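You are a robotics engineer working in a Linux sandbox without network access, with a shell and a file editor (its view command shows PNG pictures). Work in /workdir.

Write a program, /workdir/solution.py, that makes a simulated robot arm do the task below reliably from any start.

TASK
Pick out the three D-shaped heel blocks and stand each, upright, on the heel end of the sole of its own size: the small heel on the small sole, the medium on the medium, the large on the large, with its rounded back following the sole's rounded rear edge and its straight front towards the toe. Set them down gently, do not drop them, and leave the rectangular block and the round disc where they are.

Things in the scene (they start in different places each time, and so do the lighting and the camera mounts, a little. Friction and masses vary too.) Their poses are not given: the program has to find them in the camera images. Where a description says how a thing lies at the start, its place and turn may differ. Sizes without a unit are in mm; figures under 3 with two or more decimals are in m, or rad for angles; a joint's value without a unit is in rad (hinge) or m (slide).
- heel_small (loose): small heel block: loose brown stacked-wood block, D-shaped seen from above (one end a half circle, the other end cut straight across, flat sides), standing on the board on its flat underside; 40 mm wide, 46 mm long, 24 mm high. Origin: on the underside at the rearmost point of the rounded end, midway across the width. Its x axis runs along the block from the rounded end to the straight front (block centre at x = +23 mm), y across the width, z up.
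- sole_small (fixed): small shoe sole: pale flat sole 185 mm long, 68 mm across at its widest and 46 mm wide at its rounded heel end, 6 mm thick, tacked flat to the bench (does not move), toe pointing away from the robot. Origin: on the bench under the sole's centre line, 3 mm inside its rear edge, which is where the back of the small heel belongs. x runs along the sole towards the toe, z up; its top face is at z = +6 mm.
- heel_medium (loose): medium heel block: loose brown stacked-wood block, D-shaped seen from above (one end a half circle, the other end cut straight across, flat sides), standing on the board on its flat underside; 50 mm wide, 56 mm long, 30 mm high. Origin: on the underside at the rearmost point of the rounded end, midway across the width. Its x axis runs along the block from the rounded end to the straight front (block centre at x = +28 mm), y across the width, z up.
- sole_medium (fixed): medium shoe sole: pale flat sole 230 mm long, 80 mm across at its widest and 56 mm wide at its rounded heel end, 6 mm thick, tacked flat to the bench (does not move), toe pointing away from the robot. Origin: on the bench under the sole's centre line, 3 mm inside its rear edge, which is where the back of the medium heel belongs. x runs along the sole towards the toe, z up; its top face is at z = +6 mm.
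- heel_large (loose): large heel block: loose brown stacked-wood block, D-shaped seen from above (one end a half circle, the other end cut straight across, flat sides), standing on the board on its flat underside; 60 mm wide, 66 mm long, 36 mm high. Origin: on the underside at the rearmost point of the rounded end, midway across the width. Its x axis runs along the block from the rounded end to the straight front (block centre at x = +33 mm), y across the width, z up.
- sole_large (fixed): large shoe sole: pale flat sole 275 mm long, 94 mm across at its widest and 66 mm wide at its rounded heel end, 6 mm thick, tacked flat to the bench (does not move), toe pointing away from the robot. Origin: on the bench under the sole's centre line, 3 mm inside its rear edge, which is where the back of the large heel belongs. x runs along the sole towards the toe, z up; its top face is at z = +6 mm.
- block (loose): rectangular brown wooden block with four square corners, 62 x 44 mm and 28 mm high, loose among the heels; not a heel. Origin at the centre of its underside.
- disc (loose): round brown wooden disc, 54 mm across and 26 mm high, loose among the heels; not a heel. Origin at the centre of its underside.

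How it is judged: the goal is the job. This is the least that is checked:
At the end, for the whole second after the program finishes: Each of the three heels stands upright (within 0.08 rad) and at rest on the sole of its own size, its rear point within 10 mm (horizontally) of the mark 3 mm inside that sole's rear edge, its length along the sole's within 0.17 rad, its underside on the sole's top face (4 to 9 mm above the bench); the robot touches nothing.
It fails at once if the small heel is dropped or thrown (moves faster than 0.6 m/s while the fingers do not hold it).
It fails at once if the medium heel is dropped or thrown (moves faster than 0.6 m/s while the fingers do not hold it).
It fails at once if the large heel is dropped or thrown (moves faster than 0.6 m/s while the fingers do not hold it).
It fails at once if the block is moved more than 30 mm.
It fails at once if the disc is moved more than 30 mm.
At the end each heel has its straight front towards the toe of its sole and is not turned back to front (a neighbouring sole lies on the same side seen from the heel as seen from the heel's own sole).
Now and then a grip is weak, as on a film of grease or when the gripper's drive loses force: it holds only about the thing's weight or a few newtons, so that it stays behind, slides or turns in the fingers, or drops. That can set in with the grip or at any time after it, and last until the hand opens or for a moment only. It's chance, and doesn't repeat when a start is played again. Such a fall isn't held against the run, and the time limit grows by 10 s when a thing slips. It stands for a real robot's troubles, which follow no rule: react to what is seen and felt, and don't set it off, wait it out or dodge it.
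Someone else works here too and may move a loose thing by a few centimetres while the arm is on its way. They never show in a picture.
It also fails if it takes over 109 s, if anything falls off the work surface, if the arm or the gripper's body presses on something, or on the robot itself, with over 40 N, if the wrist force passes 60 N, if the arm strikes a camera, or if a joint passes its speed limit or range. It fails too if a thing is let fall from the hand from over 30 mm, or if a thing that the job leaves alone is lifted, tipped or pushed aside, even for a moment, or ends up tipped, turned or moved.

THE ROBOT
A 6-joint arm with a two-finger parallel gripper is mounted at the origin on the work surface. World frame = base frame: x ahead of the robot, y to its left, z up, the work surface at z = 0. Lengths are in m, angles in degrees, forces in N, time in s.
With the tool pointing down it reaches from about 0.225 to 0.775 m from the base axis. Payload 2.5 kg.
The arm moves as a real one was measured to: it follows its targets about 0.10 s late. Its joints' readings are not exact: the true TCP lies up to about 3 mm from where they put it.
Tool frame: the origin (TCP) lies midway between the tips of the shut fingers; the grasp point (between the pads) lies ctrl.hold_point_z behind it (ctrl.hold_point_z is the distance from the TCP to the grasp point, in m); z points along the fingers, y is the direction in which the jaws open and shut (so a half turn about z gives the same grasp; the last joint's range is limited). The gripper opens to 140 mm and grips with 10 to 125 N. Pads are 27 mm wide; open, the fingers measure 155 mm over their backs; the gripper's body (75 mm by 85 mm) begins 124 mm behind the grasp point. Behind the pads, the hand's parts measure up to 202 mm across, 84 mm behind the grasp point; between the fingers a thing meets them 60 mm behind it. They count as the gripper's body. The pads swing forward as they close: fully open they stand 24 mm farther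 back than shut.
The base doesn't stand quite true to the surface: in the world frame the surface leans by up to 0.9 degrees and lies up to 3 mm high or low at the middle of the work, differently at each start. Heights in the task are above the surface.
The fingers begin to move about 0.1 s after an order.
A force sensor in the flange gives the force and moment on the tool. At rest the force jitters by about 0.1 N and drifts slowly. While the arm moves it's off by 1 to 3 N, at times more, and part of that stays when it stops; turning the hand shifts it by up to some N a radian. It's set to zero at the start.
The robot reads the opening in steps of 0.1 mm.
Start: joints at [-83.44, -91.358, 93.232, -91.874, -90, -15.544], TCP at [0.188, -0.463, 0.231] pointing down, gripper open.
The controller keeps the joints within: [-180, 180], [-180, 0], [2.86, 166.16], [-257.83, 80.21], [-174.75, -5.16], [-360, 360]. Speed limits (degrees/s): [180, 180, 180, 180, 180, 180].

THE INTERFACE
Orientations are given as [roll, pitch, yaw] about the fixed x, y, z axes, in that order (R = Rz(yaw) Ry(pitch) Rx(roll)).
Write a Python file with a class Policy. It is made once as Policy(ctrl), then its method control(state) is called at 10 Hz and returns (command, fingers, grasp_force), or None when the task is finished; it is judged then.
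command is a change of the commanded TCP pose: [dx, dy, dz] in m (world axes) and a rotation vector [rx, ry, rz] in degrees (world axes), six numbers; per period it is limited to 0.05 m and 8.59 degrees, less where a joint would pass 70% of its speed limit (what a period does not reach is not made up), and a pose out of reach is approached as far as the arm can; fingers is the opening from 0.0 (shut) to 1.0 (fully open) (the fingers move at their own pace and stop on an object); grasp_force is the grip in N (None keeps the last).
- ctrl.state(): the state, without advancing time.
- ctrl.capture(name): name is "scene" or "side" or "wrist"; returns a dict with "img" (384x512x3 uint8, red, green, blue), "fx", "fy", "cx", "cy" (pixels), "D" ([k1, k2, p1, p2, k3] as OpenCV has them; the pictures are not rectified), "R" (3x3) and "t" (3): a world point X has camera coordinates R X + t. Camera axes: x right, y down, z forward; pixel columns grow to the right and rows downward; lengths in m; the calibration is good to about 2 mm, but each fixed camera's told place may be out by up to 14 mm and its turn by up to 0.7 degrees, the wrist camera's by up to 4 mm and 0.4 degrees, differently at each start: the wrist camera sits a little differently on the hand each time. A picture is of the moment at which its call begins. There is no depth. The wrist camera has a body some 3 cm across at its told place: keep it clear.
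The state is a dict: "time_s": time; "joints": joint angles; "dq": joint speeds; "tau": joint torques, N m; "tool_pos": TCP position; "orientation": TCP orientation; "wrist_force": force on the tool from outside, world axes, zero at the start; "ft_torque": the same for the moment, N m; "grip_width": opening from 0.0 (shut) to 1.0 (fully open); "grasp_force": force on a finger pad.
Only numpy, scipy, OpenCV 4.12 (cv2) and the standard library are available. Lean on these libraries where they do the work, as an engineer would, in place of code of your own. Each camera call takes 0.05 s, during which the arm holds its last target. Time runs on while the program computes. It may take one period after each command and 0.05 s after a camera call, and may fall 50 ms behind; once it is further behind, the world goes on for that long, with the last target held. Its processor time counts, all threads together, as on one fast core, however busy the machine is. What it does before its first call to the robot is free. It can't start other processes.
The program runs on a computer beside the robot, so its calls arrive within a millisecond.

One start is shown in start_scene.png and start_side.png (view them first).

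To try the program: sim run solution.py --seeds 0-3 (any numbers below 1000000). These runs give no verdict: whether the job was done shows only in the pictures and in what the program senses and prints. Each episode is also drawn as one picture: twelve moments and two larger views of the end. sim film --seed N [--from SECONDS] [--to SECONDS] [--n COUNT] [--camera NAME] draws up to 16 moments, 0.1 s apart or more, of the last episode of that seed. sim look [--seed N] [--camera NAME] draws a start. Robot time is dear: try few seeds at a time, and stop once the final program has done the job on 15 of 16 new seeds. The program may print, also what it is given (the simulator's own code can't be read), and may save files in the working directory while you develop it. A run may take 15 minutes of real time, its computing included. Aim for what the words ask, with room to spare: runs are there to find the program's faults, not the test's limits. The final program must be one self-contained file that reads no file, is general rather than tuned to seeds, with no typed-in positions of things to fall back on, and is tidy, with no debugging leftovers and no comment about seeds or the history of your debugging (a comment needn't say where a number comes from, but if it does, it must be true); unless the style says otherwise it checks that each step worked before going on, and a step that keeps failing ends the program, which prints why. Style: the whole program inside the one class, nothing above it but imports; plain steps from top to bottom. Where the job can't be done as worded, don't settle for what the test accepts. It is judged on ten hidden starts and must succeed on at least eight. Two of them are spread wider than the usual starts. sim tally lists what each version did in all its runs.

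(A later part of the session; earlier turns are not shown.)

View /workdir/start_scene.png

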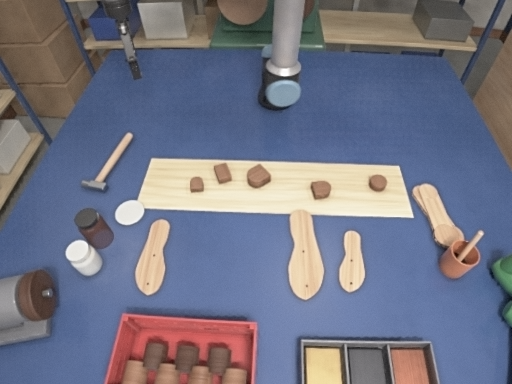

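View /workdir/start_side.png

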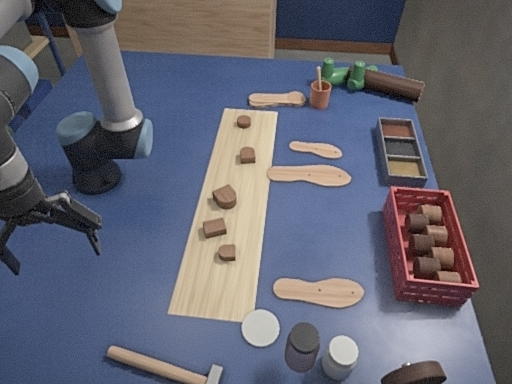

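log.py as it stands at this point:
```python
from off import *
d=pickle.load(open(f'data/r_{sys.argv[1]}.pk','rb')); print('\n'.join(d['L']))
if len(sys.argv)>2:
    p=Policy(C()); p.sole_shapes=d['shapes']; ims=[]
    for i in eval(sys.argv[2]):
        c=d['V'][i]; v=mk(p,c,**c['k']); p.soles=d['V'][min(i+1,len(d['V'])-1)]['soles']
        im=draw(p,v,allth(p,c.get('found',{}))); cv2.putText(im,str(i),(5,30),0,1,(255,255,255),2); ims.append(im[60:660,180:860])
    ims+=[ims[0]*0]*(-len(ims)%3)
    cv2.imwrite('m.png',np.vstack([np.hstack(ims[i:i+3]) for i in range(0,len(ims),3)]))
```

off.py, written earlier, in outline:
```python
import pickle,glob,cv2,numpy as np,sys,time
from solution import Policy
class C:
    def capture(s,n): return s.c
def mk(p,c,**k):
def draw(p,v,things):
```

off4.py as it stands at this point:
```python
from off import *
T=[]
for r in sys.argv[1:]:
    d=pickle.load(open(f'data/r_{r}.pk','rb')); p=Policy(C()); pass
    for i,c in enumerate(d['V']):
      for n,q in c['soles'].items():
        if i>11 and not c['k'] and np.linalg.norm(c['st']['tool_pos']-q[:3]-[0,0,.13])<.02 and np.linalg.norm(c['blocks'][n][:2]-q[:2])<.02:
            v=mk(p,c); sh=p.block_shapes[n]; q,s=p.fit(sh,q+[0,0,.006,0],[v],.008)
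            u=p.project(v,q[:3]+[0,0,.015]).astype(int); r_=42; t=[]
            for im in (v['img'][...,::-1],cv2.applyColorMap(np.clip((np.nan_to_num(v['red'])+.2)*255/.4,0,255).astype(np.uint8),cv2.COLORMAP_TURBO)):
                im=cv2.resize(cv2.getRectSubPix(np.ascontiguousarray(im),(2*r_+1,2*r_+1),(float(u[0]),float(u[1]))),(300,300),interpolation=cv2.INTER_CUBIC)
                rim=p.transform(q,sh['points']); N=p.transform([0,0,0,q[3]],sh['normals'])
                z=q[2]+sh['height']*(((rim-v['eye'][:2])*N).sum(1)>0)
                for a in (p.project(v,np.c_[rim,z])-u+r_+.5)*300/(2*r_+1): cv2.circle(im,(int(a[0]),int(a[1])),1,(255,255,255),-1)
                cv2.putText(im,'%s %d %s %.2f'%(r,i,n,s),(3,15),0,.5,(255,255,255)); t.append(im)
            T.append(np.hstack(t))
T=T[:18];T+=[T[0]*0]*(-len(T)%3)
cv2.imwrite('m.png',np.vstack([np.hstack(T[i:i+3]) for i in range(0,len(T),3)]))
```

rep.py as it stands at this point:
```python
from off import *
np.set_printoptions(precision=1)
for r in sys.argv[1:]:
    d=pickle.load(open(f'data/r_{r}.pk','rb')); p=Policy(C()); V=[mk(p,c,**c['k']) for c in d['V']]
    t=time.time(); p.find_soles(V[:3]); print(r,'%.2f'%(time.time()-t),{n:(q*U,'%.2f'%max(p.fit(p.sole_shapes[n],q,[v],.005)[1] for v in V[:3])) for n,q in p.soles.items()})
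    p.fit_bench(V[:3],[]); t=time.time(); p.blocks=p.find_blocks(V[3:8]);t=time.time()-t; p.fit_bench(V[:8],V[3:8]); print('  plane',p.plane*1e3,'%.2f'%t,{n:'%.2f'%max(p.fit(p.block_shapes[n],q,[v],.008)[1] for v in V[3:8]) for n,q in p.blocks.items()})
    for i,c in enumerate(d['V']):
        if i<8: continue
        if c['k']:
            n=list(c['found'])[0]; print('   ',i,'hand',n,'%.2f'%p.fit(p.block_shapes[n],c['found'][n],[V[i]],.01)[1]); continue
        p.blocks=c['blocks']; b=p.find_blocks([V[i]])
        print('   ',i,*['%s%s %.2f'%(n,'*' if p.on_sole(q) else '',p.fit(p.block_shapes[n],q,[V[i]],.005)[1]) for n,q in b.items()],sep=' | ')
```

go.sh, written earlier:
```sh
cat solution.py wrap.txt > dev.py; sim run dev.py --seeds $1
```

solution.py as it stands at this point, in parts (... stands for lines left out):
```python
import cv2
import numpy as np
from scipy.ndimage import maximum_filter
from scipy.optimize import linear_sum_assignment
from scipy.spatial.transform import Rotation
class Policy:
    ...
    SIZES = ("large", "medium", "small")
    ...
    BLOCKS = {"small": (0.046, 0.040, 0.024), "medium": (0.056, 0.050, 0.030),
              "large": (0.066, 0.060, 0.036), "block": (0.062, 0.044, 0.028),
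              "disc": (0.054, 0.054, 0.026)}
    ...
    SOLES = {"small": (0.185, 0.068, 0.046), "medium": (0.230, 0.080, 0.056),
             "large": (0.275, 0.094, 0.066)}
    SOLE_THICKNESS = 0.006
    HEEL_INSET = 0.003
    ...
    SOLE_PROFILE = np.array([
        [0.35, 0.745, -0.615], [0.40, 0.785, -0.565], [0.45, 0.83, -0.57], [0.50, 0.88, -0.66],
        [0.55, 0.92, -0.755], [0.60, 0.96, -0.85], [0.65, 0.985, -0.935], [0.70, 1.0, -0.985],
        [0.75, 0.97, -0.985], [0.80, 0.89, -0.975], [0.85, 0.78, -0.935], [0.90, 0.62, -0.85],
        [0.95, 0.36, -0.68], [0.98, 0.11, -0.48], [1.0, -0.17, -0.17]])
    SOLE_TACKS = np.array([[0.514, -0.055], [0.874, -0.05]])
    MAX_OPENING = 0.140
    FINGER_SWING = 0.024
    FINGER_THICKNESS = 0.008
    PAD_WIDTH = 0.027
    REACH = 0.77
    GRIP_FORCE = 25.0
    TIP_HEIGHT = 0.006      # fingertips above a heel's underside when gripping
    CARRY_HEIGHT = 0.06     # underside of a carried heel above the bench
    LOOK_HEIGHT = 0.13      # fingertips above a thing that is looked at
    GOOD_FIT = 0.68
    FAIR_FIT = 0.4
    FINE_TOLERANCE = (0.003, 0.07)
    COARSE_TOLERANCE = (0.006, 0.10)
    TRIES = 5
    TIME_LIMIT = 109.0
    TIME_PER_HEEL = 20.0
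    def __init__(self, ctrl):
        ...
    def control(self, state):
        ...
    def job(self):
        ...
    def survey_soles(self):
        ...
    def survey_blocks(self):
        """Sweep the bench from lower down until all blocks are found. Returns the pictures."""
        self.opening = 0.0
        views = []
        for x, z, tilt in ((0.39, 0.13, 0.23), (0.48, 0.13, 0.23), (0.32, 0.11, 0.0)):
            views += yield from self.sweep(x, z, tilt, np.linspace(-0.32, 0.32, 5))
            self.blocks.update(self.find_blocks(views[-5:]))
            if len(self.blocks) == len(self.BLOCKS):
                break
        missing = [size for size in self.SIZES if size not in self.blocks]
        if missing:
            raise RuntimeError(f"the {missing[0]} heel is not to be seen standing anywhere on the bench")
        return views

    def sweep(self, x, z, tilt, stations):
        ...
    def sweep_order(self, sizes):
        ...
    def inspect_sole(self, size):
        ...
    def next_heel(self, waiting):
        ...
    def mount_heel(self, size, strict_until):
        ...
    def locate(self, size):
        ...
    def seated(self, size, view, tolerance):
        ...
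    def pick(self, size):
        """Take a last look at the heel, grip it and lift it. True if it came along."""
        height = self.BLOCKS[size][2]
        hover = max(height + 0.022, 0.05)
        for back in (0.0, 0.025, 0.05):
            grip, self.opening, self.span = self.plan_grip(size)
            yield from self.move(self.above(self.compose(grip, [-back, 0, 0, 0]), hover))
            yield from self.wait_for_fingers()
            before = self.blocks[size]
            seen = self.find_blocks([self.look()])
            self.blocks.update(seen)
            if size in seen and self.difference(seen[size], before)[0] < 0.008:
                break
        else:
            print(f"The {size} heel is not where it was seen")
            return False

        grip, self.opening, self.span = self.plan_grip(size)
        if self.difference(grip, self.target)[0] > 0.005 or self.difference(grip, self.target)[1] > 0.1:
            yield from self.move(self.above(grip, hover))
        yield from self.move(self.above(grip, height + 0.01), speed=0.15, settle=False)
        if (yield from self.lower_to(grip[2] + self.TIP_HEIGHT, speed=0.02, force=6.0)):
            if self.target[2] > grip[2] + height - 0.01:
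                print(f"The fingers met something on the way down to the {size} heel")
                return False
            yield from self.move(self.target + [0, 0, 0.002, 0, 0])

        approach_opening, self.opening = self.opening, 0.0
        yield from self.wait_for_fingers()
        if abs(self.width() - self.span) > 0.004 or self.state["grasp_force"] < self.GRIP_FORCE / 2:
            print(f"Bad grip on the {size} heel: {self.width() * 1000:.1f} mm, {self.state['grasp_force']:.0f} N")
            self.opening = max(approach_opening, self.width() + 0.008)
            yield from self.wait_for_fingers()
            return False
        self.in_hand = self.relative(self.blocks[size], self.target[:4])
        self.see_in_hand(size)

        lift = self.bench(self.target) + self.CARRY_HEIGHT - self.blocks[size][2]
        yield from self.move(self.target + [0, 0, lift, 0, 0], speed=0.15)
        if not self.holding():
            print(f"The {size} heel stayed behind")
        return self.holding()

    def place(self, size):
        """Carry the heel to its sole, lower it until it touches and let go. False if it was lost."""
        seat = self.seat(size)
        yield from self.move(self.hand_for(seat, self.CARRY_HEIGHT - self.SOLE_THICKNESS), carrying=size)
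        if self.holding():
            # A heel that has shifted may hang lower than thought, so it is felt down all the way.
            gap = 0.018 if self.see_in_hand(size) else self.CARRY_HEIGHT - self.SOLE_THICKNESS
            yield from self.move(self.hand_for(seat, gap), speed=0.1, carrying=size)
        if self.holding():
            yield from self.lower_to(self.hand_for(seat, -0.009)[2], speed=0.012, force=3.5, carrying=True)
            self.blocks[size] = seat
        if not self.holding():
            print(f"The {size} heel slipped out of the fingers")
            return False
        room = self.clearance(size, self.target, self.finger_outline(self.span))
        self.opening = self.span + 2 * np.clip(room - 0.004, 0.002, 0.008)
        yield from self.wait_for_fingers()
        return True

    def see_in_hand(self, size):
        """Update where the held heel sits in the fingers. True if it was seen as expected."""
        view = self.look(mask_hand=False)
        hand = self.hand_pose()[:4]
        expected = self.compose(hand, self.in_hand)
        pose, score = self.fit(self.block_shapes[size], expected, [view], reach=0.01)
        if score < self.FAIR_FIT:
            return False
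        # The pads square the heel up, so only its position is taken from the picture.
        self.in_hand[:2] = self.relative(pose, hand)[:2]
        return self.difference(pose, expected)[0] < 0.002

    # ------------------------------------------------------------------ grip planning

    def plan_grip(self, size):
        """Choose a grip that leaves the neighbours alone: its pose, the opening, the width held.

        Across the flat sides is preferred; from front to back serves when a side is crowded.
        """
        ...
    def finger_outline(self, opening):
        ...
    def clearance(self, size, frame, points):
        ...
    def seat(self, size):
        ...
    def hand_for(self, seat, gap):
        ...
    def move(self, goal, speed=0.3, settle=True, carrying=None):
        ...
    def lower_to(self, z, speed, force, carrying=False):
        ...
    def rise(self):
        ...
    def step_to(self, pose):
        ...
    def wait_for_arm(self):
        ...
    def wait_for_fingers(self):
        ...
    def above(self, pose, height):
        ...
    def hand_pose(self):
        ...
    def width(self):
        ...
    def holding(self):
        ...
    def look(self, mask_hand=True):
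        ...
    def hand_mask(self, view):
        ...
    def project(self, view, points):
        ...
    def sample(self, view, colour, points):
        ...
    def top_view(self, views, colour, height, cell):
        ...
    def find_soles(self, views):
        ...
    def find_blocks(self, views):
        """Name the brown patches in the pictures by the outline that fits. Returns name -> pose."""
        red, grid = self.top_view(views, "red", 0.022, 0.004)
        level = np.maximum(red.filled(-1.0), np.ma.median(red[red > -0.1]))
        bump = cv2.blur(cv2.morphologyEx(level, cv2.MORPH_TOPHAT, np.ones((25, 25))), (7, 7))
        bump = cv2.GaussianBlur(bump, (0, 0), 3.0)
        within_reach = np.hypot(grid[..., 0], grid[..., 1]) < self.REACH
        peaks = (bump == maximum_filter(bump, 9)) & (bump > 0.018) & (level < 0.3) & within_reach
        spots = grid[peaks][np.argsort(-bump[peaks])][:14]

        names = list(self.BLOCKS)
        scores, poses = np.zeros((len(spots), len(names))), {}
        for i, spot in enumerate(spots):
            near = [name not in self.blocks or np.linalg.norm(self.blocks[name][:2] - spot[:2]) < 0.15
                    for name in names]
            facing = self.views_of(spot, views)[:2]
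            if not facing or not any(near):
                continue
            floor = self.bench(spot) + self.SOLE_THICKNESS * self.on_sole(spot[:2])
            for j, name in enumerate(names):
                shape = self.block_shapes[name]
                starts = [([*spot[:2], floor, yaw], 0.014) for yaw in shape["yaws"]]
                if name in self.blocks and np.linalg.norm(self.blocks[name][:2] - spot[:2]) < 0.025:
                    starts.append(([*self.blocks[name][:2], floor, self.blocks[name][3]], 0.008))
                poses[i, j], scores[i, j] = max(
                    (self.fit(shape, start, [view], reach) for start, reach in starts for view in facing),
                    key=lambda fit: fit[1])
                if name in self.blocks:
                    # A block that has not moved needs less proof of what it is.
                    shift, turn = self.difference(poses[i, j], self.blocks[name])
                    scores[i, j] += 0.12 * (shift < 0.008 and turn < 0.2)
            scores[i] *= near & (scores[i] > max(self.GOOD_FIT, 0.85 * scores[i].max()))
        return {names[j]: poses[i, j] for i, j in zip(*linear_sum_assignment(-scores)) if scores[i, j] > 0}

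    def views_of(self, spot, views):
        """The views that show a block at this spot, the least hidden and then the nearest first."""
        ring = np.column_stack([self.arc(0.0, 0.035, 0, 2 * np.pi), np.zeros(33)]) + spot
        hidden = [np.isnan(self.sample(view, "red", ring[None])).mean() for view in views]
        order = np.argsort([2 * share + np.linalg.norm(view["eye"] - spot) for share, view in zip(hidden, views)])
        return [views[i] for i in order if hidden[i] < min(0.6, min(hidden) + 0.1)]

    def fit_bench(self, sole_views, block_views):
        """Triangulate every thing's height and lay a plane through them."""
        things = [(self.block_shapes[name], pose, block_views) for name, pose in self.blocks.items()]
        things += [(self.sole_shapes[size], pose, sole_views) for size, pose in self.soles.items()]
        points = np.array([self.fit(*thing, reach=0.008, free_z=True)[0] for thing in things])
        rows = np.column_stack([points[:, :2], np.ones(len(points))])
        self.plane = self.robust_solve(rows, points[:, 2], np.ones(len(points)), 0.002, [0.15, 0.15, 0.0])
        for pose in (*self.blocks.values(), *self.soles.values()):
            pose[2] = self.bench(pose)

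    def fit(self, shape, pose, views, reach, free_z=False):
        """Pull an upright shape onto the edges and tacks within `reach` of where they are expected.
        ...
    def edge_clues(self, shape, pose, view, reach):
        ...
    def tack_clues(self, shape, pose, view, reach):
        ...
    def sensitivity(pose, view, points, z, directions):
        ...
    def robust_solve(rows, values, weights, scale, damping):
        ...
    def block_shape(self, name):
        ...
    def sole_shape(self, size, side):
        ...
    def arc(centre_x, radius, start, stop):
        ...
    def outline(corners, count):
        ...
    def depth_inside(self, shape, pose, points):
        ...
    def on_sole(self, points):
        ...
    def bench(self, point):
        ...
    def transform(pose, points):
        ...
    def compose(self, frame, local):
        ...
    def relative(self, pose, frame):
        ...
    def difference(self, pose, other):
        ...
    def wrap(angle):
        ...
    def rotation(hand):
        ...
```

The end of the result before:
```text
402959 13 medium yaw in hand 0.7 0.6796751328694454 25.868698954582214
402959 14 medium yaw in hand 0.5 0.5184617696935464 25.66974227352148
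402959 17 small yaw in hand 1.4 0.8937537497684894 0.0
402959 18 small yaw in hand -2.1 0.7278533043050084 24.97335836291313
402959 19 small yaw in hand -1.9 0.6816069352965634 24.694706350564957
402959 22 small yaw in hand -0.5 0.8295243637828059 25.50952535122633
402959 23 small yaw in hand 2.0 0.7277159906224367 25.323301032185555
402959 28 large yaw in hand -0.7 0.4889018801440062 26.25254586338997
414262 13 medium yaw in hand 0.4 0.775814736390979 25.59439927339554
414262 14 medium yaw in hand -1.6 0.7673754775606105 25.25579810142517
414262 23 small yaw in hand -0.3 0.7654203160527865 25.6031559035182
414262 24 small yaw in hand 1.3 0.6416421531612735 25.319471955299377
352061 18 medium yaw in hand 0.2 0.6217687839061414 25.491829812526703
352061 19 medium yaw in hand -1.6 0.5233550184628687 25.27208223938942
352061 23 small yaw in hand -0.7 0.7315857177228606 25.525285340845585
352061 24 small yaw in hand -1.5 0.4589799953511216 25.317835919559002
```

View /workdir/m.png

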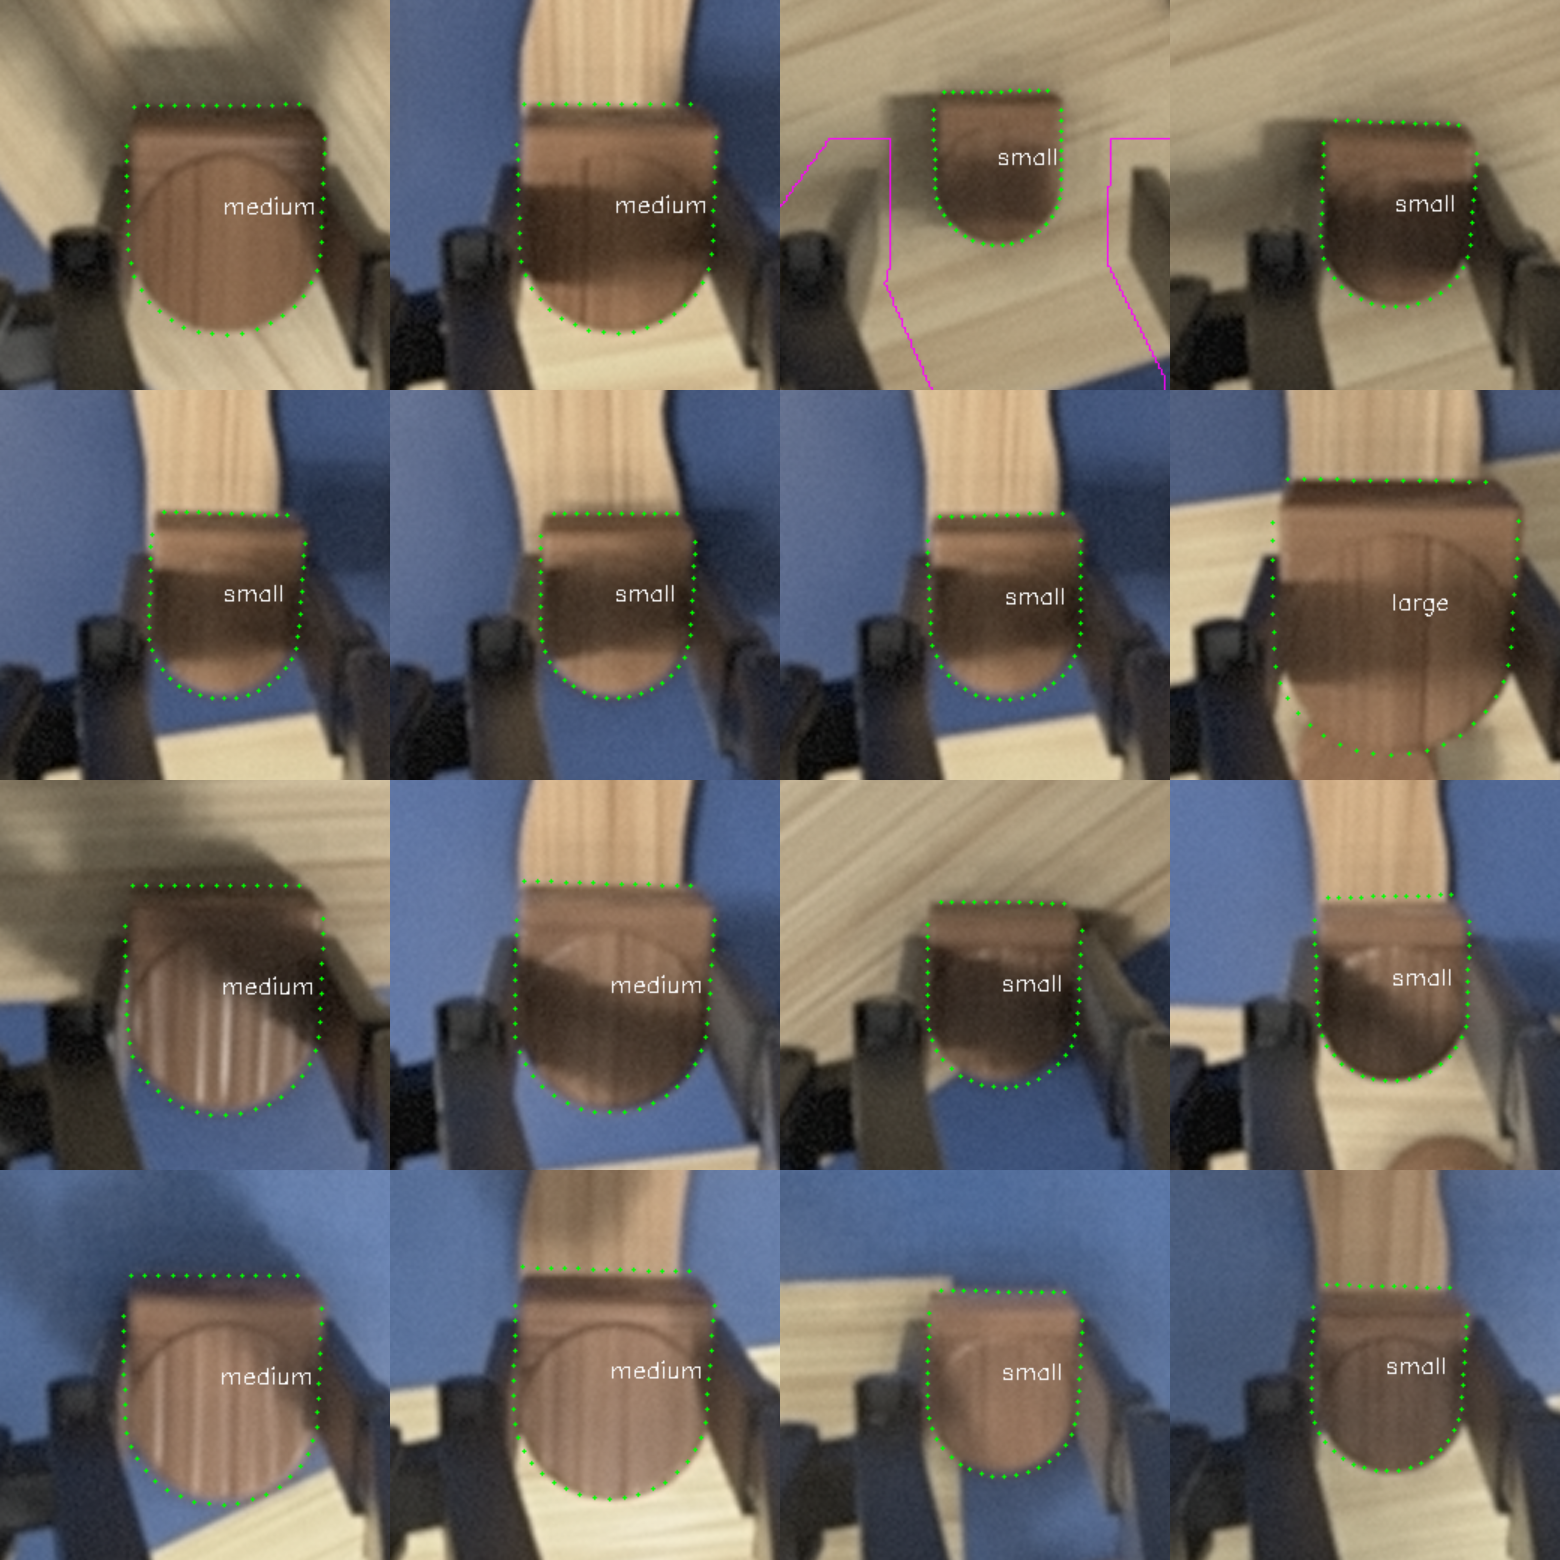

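```bash
cd /workdir; python3 - <<'E'
s=open('solution.py').read()
def R(a,b):
    global s
    assert s.count(a)==1,a
    s=s.replace(a,b)
def B(a,b,new):
    global s
    i=s.index(a); j=s.index(b); s=s[:i]+new+s[j:]
B("    def see_in_hand","    # ------------------------------------------------------------------ grip planning",'''    def see_in_hand(self, size, ignore):
        """Correct where the held heel sits, unless by under `ignore`. True if it was seen that close."""
        view = self.look(mask_hand=False)
        hand = self.hand_pose()[:4]
        expected = self.compose(hand, self.in_hand)
        pose, score = self.fit(self.block_shapes[size], expected, [view], reach=0.01)
        if score < self.FAIR_FIT:
            return False
        if self.difference(pose, expected)[0] < ignore:
            return True
        self.in_hand = self.relative(pose, hand)
        return False

''')
R("        self.see_in_hand(size)\n","        self.see_in_hand(size, ignore=0.0)\n")
R("0.018 if self.see_in_hand(size) else","0.018 if self.see_in_hand(size, ignore=0.003) else")
R('''        approach_opening, self.opening = self.opening, 0.0
''','''        approach_opening = self.opening
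        while self.opening > self.span:
            self.opening -= 0.007
            yield np.zeros(6)
        self.opening = 0.0
''')
open('solution.py','w').write(s)
E
sh go.sh 10-15
```

```text
seed 10: ran (56.42 s, 2.97 s of it while the program computed)
  peaks (forces smoothed over 0.04 s; joint_speed as a share of its limit): {'wrist_N': 17.03, 'joint_speed': 0.56}
  printed:
    The medium heel is 1.2 mm and 0.5 deg from its place
    The large heel is 2.6 mm and 0.2 deg from its place
    The small heel is 2.2 mm and 1.9 deg from its place
    The medium heel is 0.9 mm and 0.8 deg from its place
    The large heel is 2.5 mm and 0.0 deg from its place
    All three heels stand on their soles at 54.8 s
    data/r_422218.pk
seed 11: ran (64.29 s, 3.04 s of it while the program computed)
  peaks (forces smoothed over 0.04 s; joint_speed as a share of its limit): {'wrist_N': 17.68, 'joint_speed': 0.56}
  printed:
    The medium heel is 1.7 mm and 0.2 deg from its place
    The small heel is 2.2 mm and 0.1 deg from its place
    The large heel is 2.3 mm and 1.5 deg from its place
    The medium heel is 1.7 mm and 0.1 deg from its place
    The small heel is 2.1 mm and 0.8 deg from its place
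    All three heels stand on their soles at 62.8 s
    data/r_378890.pk
seed 12: ran (59.69 s, 2.64 s of it while the program computed)
  peaks (forces smoothed over 0.04 s; joint_speed as a share of its limit): {'wrist_N': 9.65, 'joint_speed': 0.65}
  printed:
    The small heel is 0.4 mm and 1.3 deg from its place
    The large heel is 1.5 mm and 2.0 deg from its place
    The medium heel is 1.6 mm and 2.8 deg from its place
    The large heel is 1.5 mm and 1.5 deg from its place
    The small heel is 0.4 mm and 1.6 deg from its place
    All three heels stand on their soles at 58.2 s
    data/r_400996.pk
seed 13: ran (70.63 s, 5.38 s of it while the program computed)
  peaks (forces smoothed over 0.04 s; joint_speed as a share of its limit): {'wrist_N': 12.43, 'joint_speed': 0.56}; upsets: ['heel_small was moved 32 mm at 6.9 s']
  printed:
    The large heel is 2.3 mm and 1.0 deg from its place
    The small heel is 2.9 mm and 2.7 deg from its place
    The medium heel is 1.7 mm and 1.3 deg from its place
    The small heel is 2.6 mm and 2.5 deg from its place
    The large heel is 1.6 mm and 1.1 deg from its place
    All three heels stand on their soles at 69.0 s
    data/r_368592.pk
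seed 14: ran (61.96 s, 2.81 s of it while the program computed)
  peaks (forces smoothed over 0.04 s; joint_speed as a share of its limit): {'wrist_N': 10.31, 'joint_speed': 0.58}
  printed:
    The large heel is 1.5 mm and 2.8 deg from its place
    The medium heel is 2.1 mm and 0.8 deg from its place
    The small heel is 1.4 mm and 2.5 deg from its place
    The medium heel is 1.9 mm and 0.4 deg from its place
    The large heel is 1.7 mm and 2.6 deg from its place
    All three heels stand on their soles at 60.4 s
    data/r_410886.pk
seed 15: ran (60.68 s, 3.73 s of it while the program computed)
  peaks (forces smoothed over 0.04 s; joint_speed as a share of its limit): {'wrist_N': 14.79, 'joint_speed': 0.56}
  printed:
    The large heel is 0.6 mm and 0.1 deg from its place
    The small heel is 1.5 mm and 0.3 deg from its place
    The medium heel is 1.5 mm and 0.7 deg from its place
    The large heel is 0.5 mm and 0.4 deg from its place
    The small heel is 1.5 mm and 0.6 deg from its place
    All three heels stand on their soles at 59.1 s
    data/r_400272.pk
seed 10 drawn, picture: /workdir/pics/film_22_10.png
seed 11 drawn, picture: /workdir/pics/film_22_11.png
seed 12 drawn, picture: /workdir/pics/film_22_12.png
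seed 13 drawn, picture: /workdir/pics/film_22_13.png
seed 14 drawn, picture: /workdir/pics/film_22_14.png
seed 15 drawn, picture: /workdir/pics/film_22_15.png
6 run
```

```bash
cd /workdir; python3 log.py 368592 | cut -c1-220; cat > err.py <<'E'
from off import *
for r in sys.argv[1:]:
    d=pickle.load(open(f'data/r_{r}.pk','rb')); p=Policy(C()); p.sole_shapes=d['shapes']; done=set()
    for c in d['V'][::-1]:
        for n,q in c.get('found',{}).items():
            if n in c['soles'] and n not in done and not c['k'] and np.linalg.norm(c['st']['tool_pos']-c['soles'][n][:3]-[0,0,.13])<.02 and p.difference(q,c['soles'][n])[0]<.02:
                done.add(n); s,sc=p.fit(p.sole_shapes[n],c['soles'][n],[mk(p,c)],.008)
                print(r,'%-6s'%n,'vs refit',p.relative(q,s)*U,'vs inspect',p.relative(q,c['soles'][n])*U,'%.2f'%sc)
    print('    ',[l.split()[-1] for l in d['L'] if 'lower True' in l],[l.split()[-2:] for l in d['L'] if 'inhand' in l][1::2])
E
python3 err.py 422218 378890 400996 368592 410886 400272; python3 off4.py 422218 378890 368592 410886
```

View /workdir/m.png

```text
  3.9 plane [1.1 5.8 0.8] {'large': array([639.4, 121.3,   2.3,   5.9]), 'small': array([ 605.9, -178.7,    0.5,   -7.1]), 'medium': array([637.4, -76.9,   1.1, -12.2])}
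  9.3 v7 medium [ 359.1 -296.4   -0.4  315.3] 0.00 large [455.5  93.9   1.8 139.9] 0.86 block [478.7 197.8   2.5  -4.3] 0.81 small [546.  -76.7   1.  151.3] 0.94
 14.6 v12 small [542.8 -76.4   1.  148.9] 0.93 large [451.9  95.9   1.8 140.3] 0.95 block [478.2 200.    2.5  -5.3] 0.43
 20.3 v17 medium [ 359.5 -298.8   -0.5  315.4] 0.91 large [458.8  93.5   1.8 140.1] 0.91 block [479.9 195.8   2.5  -4.3] 0.85 disc [419.3 305.6   3.   -2.6] 0.94
 20.3 plane [-7.7  1.6  7.2] {'large': array([639.4, 121.3,   2.5,   5.9]), 'small': array([ 605.9, -178.7,    2.2,   -7.1]), 'medium': array([637.4, -76.9,   2.2, -12.2])}
 22.3 v18 small [546.  -74.8   2.8 148.9] 0.61
 23.3 v19 small [544.4 -73.8   2.8 146. ] 0.88
 24.5 v20
 27.0 v21 large [457.  100.    3.8 140.8] 0.89 block [483.3 203.2   3.8 175.6] 0.91
 28.1 v22 large [456.3  99.8   3.8 139.4] 0.88 block [483.1 203.2   3.8 175.3] 0.88
 31.1 lower False z-goal 0.0
 32.0 v23 inhand large [-3. -0. -6.  0.] [-3.1 -0.6 -6.  -0.5] w 59.0 score 0.65 False
 35.4 v24 inhand large [-3.1 -0.6 -6.  -0.5] [-3.1 -0.6 -6.  -0.5] w 58.6 score 0.58 True
 37.8 lower True z-goal 11.7
 39.3 v25 large [641.7 120.9   8.4   5.1] 0.87
 42.0 v26 large [643.9 123.1   8.5   5.5] 0.77 medium [ 359.8 -286.2    3.9  314.3] 0.92 small [544.8 -70.4   2.9 149.5] 0.94
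 43.0 v27 small [543.7 -70.3   2.9 148.3] 0.93
 45.5 lower False z-goal 0.0
 46.4 v28 inhand small [-3. -0. -6.  0.] [-3.3 -1.5 -6.   0.6] w 38.6 score 0.71 False
 50.0 v29 inhand small [-3.3 -1.5 -6.   0.6] [-3.3 -1.5 -6.   0.6] w 38.0 score 0.62 True
 52.1 lower True z-goal 15.2
 53.6 v30 small [ 606.6 -180.4    8.2  350.6] 0.82
 55.1 v31 small [ 605.3 -184.5    8.2   -9.4] 0.89 medium [ 360.1 -295.4    4.   -45.6] 0.89
 56.2 v32 medium [ 360.6 -295.     3.9  314.1] 0.92
 58.8 lower False z-goal 0.0
 59.7 v33 inhand medium [-3. -0. -6.  0.] [-3.9 -1.9 -6.  -1. ] w 48.8 score 0.74 False
 62.4 v34 inhand medium [-3.9 -1.9 -6.  -1. ] [-3.9 -1.9 -6.  -1. ] w 48.8 score 0.63 True
 65.0 lower True z-goal 9.2
 66.5 v35 medium [639.8 -76.2   8.1 -13.5] 0.90 small [ 604.5 -179.4    8.2   -7.3] 0.83
 67.6 v36 large [647.3 115.8   8.3   2.9] 0.57 medium [641.9 -78.    8.1 346.4] 0.82 small [ 606.7 -179.9    8.2  350.7] 0.74
 69.0 v37 medium [638.  -75.2   8.1 -11.3] 0.78 large [641.3 121.5   8.5   7.1] 0.81 small [ 602.3 -178.2    8.2   -6.2] 0.79
422218 large  vs refit [ 2.5  0.3  5.9 -0. ] vs inspect [ 1.7 -0.1  5.9  0.2] 0.82
422218 medium vs refit [0.6 0.6 6.  0.8] vs inspect [0.3 0.7 6.  0.9] 0.92
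422218 small  vs refit [ 1.8 -1.1  5.9  1.9] vs inspect [ 1.9 -0.9  5.9  1.9] 0.82
     ['10.6', '7.1', '7.8'] [['0.68', 'True'], ['0.79', 'True'], ['0.70', 'True']]
378890 small  vs refit [ 2.1 -0.2  6.   0.8] vs inspect [ 2.1 -0.3  6.   0.9] 0.72
378890 medium vs refit [ 1.6 -0.4  6.   0.1] vs inspect [ 1.3 -0.5  6.   0.2] 0.91
378890 large  vs refit [ 1.6 -1.7  6.1  1.5] vs inspect [ 1.7 -1.7  6.1  1.5] 0.68
     ['9.1', '9.7', '9.3'] [['0.58', 'True'], ['0.80', 'True'], ['0.76', 'True']]
400996 small  vs refit [-0.4  0.1  6.  -1.6] vs inspect [-0.9 -0.2  6.  -1.4] 0.90
400996 large  vs refit [1.3 0.7 6.  1.5] vs inspect [0.4 0.3 6.  1.8] 0.82
400996 medium vs refit [1.5 0.6 6.  2.8] vs inspect [0.9 0.2 6.  3. ] 0.91
     ['11.6', '8.0', '7.7'] [['0.82', 'True'], ['0.66', 'True'], ['0.74', 'True']]
368592 large  vs refit [ 0.4 -1.6  6.   1.1] vs inspect [-0.4 -2.4  6.   1.4] 0.82
368592 small  vs refit [ 2.2 -1.4  6.  -2.5] vs inspect [ 2.1 -1.7  6.  -2.4] 0.96
368592 medium vs refit [ 1.4 -1.   6.  -1.3] vs inspect [ 0.8 -1.6  6.  -1.1] 0.91
     ['11.7', '15.2', '9.2'] [['0.58', 'True'], ['0.62', 'True'], ['0.63', 'True']]
410886 large  vs refit [1.3 1.  6.  2.6] vs inspect [1.4 1.1 6.  2.5] 0.76
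410886 medium vs refit [1.7 0.9 6.  0.4] vs inspect [1.7 0.7 6.  0.5] 0.85
410886 small  vs refit [1.2 0.8 6.  2.5] vs inspect [0.9 0.7 6.  2.6] 0.94
     ['10.2', '11.3', '8.8'] [['0.62', 'True'], ['0.66', 'True'], ['0.60', 'True']]
400272 small  vs refit [-0.8  1.3  6.  -0.6] vs inspect [-1.   1.3  6.  -0.5] 0.90
400272 large  vs refit [-0.5  0.1  6.   0.4] vs inspect [-0.4 -0.2  6.   0.6] 0.83
400272 medium vs refit [-0.4  1.4  6.  -0.7] vs inspect [-0.3  1.3  6.  -0.5] 0.87
     ['9.3', '9.3', '9.2'] [['0.62', 'True'], ['0.60', 'True'], ['0.46', 'True']]
```

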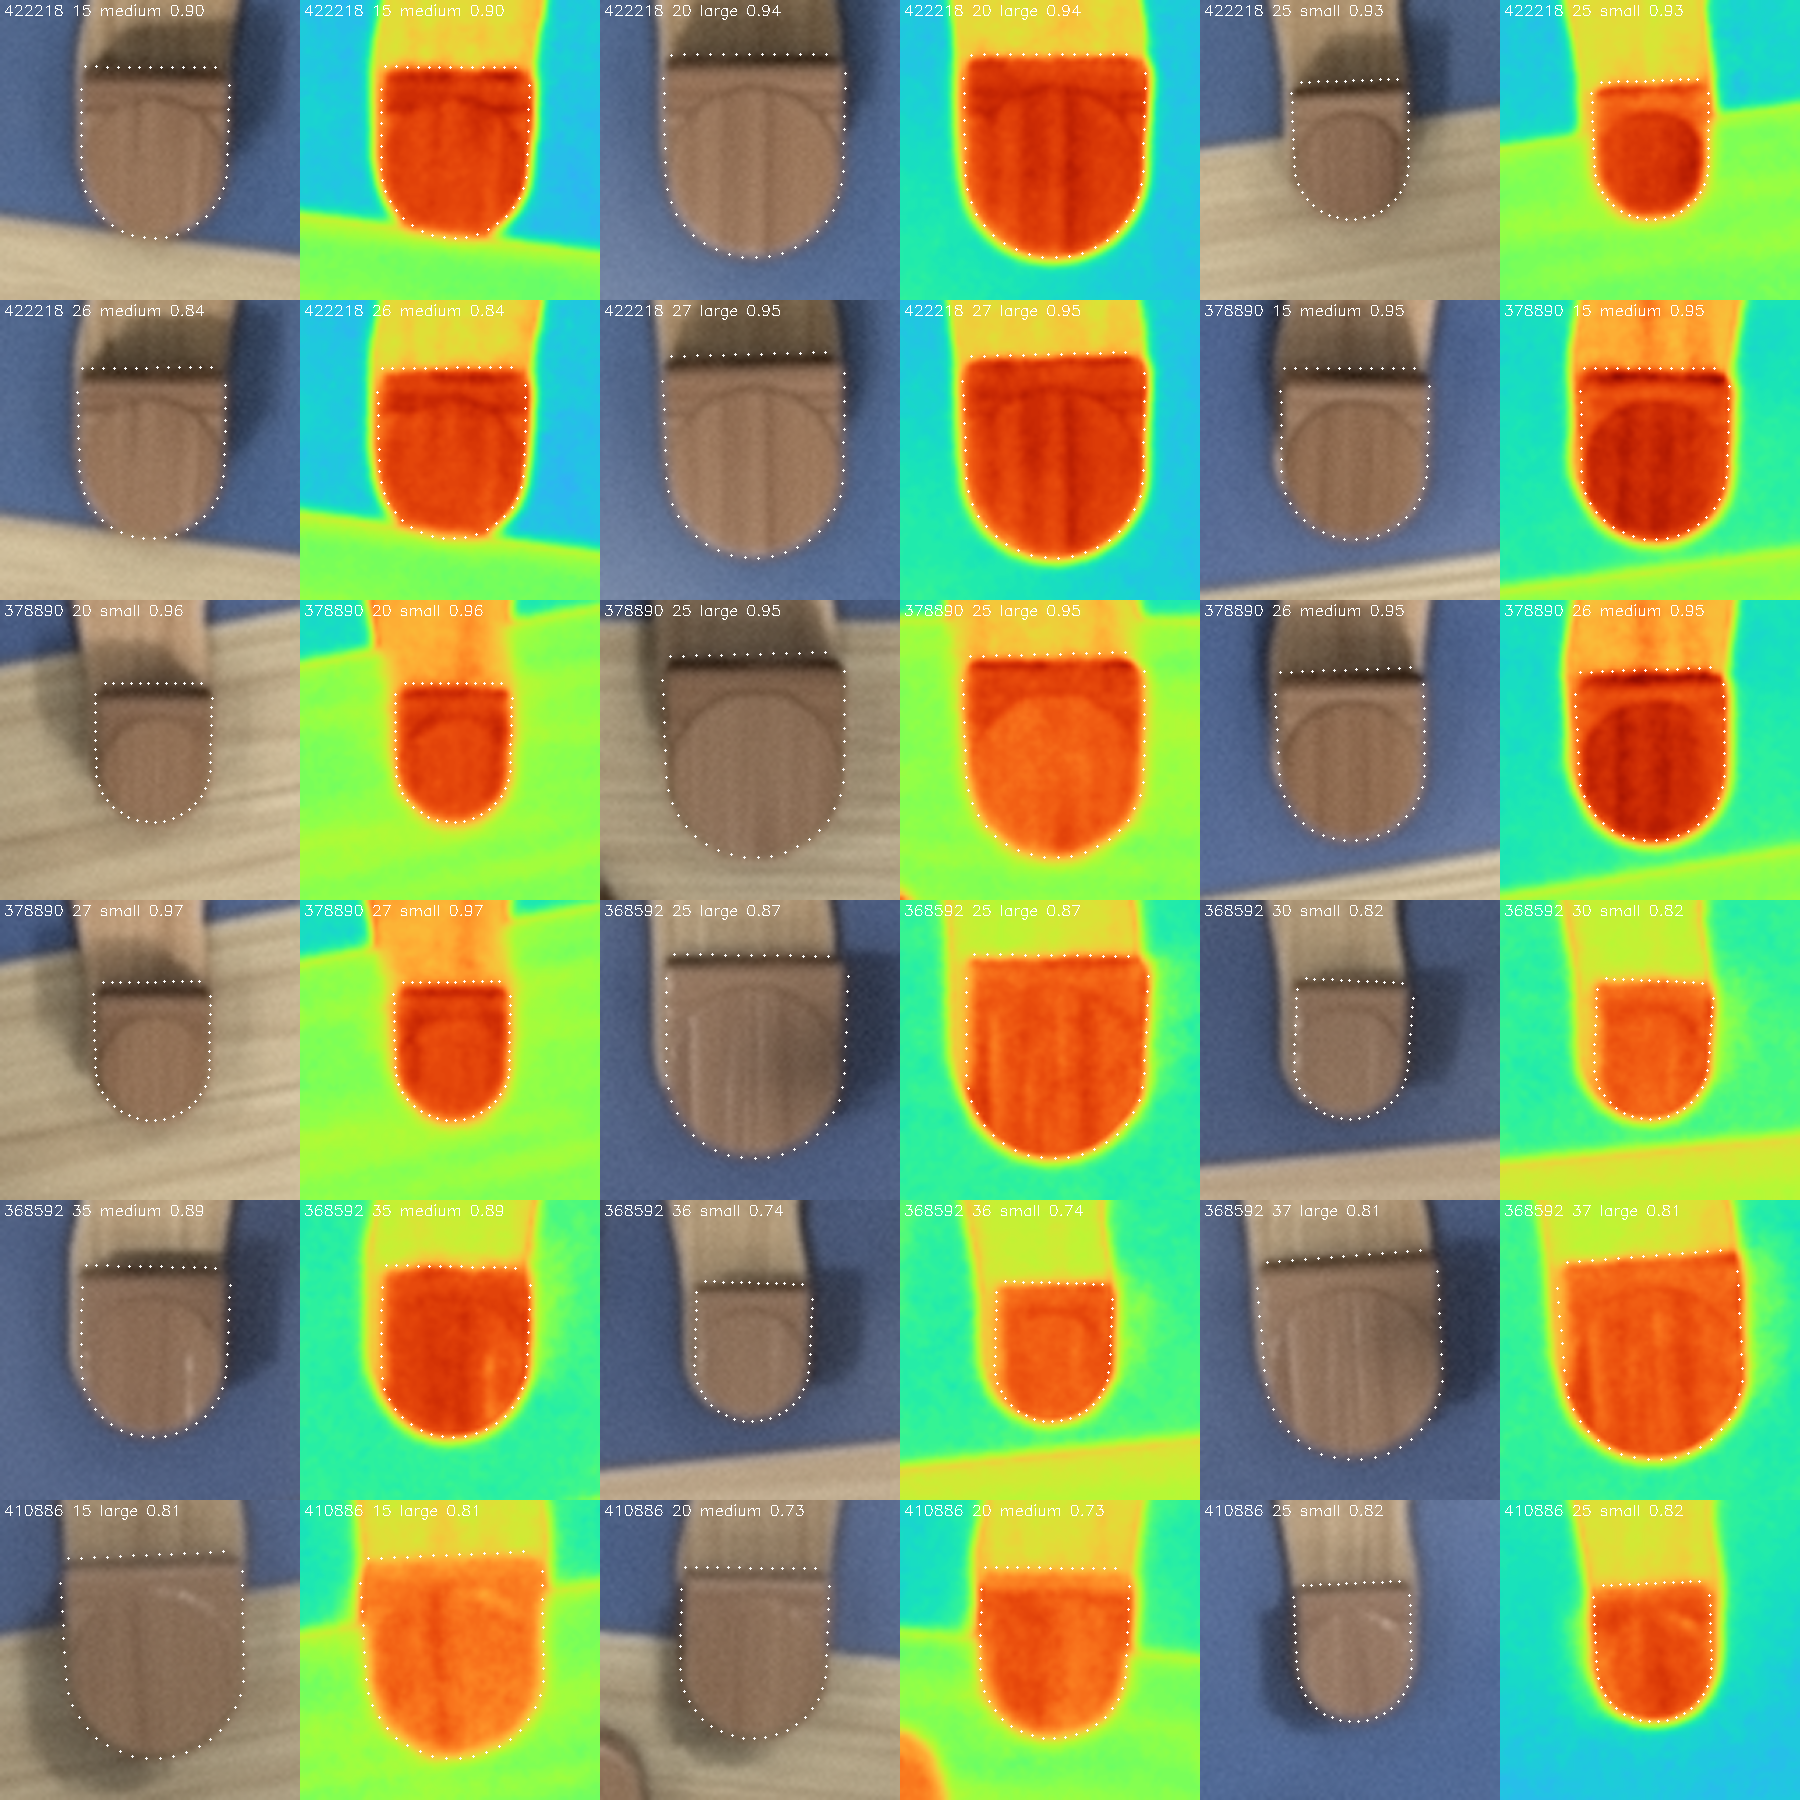

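```bash
cd /workdir; cat > dips.py <<'E'
import pickle,glob,numpy as np,sys
for r in sys.argv[1:]:
    t=pickle.load(open(f'data/r_{r}.pk','rb'))['tr']; f=t[:,8]; w=t[:,7]
    k=[i for i in range(2,len(t)-3) if f[i-1]>20 and abs(f[i]-f[i-1])>3 and w[i-1]>.03 and w[min(i+2,len(t)-1)]<w[i-1]+.003]
    print(r,[(round(t[i,0],1),f[i-1:i+3].round().tolist()) for i in k])
E
python3 dips.py 402959 414262 352061 398887 390944 422218 378890 400996 368592 410886 400272
python3 - <<'E'
from off import *
np.set_printoptions(precision=2)
d=pickle.load(open('data/r_368592.pk','rb')); p=Policy(C()); p.plane=d['V'][5]['plane']; V=[mk(p,c,**c['k']) for c in d['V']]
q=np.array([.419,.3056,.002,0])
for i in (3,4,5,11,12): print(i,V[i]['eye'],[round(max(p.fit(p.block_shapes[n],np.r_[q[:3],y],[V[i]],.014)[1] for y in p.block_shapes[n]['yaws']),2) for n in p.BLOCKS])
print([v['eye'] for v in p.views_of(q[:3]+[0,0,.02],V[3:8])])
ims=[]
for i in (3,4,11):
    ims.append(np.vstack([V[i]['img'][...,::-1],cv2.applyColorMap(np.clip((np.nan_to_num(V[i]['red'],nan=-1)+.2)*255/.4,0,255).astype(np.uint8),cv2.COLORMAP_TURBO)]))
cv2.imwrite('m.png',np.hstack(ims))
E
```

View /workdir/m.png

```text
402959 []
414262 []
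352061 []
398887 []
390944 [(np.float64(27.2), [26.0, 8.0, 34.0, 34.0])]
422218 []
378890 []
400996 []
368592 [(np.float64(32.2), [26.0, 6.0, 30.0, 30.0]), (np.float64(47.1), [25.0, 19.0, 3.0, 32.0])]
410886 []
400272 []
3 [0.41 0.33 0.37] [np.float64(0.26), np.float64(0.51), np.float64(0.4), np.float64(0.24), np.float64(0.69)]
4 [0.41 0.17 0.37] [np.float64(0.21), np.float64(0.22), np.float64(0.09), np.float64(0.08), np.float64(0.3)]
5 [0.41 0.01 0.37] [np.float64(0.24), np.float64(0.53), np.float64(0.41), np.float64(0.23), np.float64(0.6)]
11 [0.5  0.17 0.37] [np.float64(0.24), np.float64(0.56), np.float64(0.25), np.float64(0.21), np.float64(0.78)]
12 [0.5  0.33 0.37] [0.0, 0.0, 0.0, 0.0, 0.0]
[array([0.41, 0.17, 0.37])]
```

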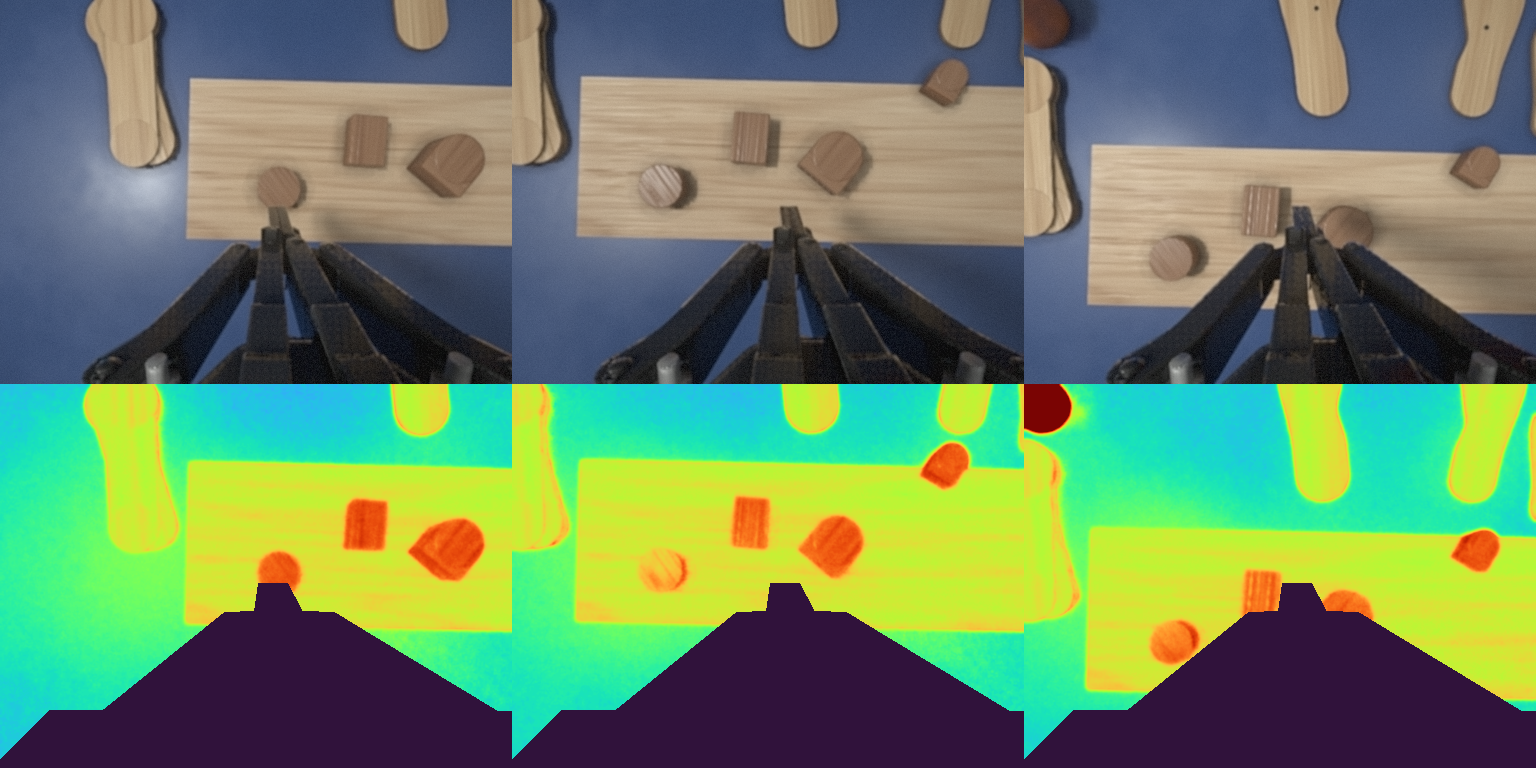

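```bash
cd /workdir; python3 - <<'E'
s=open('solution.py').read()
def R(a,b):
    global s
    assert s.count(a)==1,a
    s=s.replace(a,b)
def B(a,b,new):
    global s
    i=s.index(a); j=s.index(b); s=s[:i]+new+s[j:]
B("        names = list(self.BLOCKS)\n","    def fit_bench",'''        names = list(self.BLOCKS)
        scores, poses = np.zeros((len(spots), len(names))), {}
        for i, spot in enumerate(spots):
            near = [name not in self.blocks or np.linalg.norm(self.blocks[name][:2] - spot[:2]) < 0.15
                    for name in names]
            if not any(near):
                continue
            # Glare or a finger can spoil one picture, so others are tried until one is convincing.
            for view in self.views_of(spot, views)[:3]:
                for j, name in enumerate(names):
                    pose, score = self.fit_block(name, spot, view)
                    if score > scores[i, j]:
                        poses[i, j], scores[i, j] = pose, score
                if scores[i].max() > 0.85:
                    break
            scores[i] *= near & (scores[i] > max(self.GOOD_FIT, 0.85 * scores[i].max()))
        return {names[j]: poses[i, j] for i, j in zip(*linear_sum_assignment(-scores)) if scores[i, j] > 0}

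    def fit_block(self, name, spot, view):
        """The best pose and score for a named block standing at a spot."""
        shape, last = self.block_shapes[name], self.blocks.get(name)
        floor = self.bench(spot) + self.SOLE_THICKNESS * self.on_sole(spot[:2])
        fits = [self.fit(shape, [*spot[:2], floor, yaw], [view], reach=0.014) for yaw in shape["yaws"]]
        if last is not None and np.linalg.norm(last[:2] - spot[:2]) < 0.025:
            pose, score = self.fit(shape, [*last[:2], floor, last[3]], [view], reach=0.008)
            shift, turn = self.difference(pose, last)
            # A block that has not moved needs less proof of what it is.
            fits.append((pose, score + 0.12 * (shift < 0.008 and turn < 0.2)))
        return max(fits, key=lambda fit: fit[1])

    def views_of(self, spot, views):
        """The views that show a block at this spot, the least hidden and nearest first."""
        ring = np.column_stack([self.arc(0.0, 0.035, 0, 2 * np.pi), np.zeros(33)]) + spot
        hidden = [np.isnan(self.sample(view, "red", ring[None])).mean() for view in views]
        order = np.argsort([2 * share + np.linalg.norm(view["eye"] - spot) for share, view in zip(hidden, views)])
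        return [views[i] for i in order if hidden[i] < 0.6]

''')
R("((0.39, 0.13, 0.23), (0.48, 0.13, 0.23), (0.32, 0.11, 0.0))","((0.39, 0.13, 0.23), (0.32, 0.12, 0.1), (0.48, 0.13, 0.23))")
open('solution.py','w').write(s)
E
OMP_NUM_THREADS=1 python3 rep.py 402959 414262 352061 398887 390944 422218 378890 400996 368592 410886 400272 | grep -E "plane"
cat > inj.txt <<'E'

Logged=Policy
class Policy(Logged):
    picks=0; hold=0; armed=None
    def pick(s,n):
        s.picks+=1; s.armed={2:'lift',3:'carry',5:'carry'}.get(s.picks); return (yield from super().pick(n))
    def plan_grip(s,n):
        if s.picks!=1: return super().plan_grip(n)
        L=s.BLOCKS[n][0]; return s.compose(s.blocks[n],[0,0,0,np.pi/2]),L+.024,L
    def control(s,st):
        r=super().control(st)
        if r is None: return r
        g=st['grasp_force']>15
        if s.armed=='lift' and g and r[0][2]>.002 or s.armed=='carry' and g and np.hypot(*r[0][:2])>.008:
            print('inject',s.armed,st['time_s']); s.hold=5 if s.armed=='lift' else 2; s.armed=None
        if s.hold: s.hold-=1; return r[0],(s.span+.004)/.14,r[2]
        return r
E
cat solution.py wrap.txt inj.txt > dev_inj.py; sim run dev_inj.py --seeds 11
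```

```text
  plane [ 8.8 10.4 -4.6] 1.96 {'large': '0.91', 'medium': '0.97', 'disc': '0.98', 'block': '0.94', 'small': '0.97'}
seed 11: ran (90.62 s, 3.38 s of it while the program computed)
  peaks (forces smoothed over 0.04 s; joint_speed as a share of its limit): {'wrist_N': 18.29, 'joint_speed': 0.56}
  printed:
    The medium heel is 4.1 mm and 1.5 deg from its place
    inject lift 36.75
    The medium heel stayed behind
    The medium heel is 3.6 mm and 2.3 deg from its place
    The medium heel is 1.1 mm and 0.7 deg from its place
    The small heel is 2.4 mm and 1.7 deg from its place
    inject carry 71.9083
    The large heel slipped out of the fingers
    The large heel is 2.1 mm and 1.7 deg from its place
    The medium heel is 1.3 mm and 1.6 deg from its place
    The small heel is 1.8 mm and 0.7 deg from its place
    All three heels stand on their soles at 89.1 s
    data/r_378890.pk
seed 11 drawn, picture: /workdir/pics/film_23_11.png
1 run
Traceback (most recent call last):
  File "/workdir/rep.py", line 12, in <module>
    print('   ',i,*['%s%s %.2f'%(n,'*' if p.on_sole(q) else '',p.fit(p.block_shapes[n],q,[V[i]],.005)[1]) for n,q in b.items()],sep=' | ')
                                          ~~~~~~~~~^^^
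  File "/workdir/solution.py", line 679, in on_sole
    return any(self.depth_inside(self.sole_shapes[size], pose, points).max() > 0
  File "/workdir/solution.py", line 679, in <genexpr>
    return any(self.depth_inside(self.sole_shapes[size], pose, points).max() > 0
               ~~~~~~~~~~~~~~~~~^^^^^^^^^^^^^^^^^^^^^^^^^^^^^^^^^^^^^^
  File "/workdir/solution.py", line 675, in depth_inside
    return np.array([cv2.pointPolygonTest(polygon, point, True) for point in np.atleast_2d(points).tolist()])
                     ~~~~~~~~~~~~~~~~~~~~^^^^^^^^^^^^^^^^^^^^^^
cv2.error: OpenCV(4.12.0) :-1: error: (-5:Bad argument) in function 'pointPolygonTest'
> Overload resolution failed:
>  - Can't parse 'pt'. Expected sequence length 2, got 4
>  - Can't parse 'pt'. Expected sequence length 2, got 4
```

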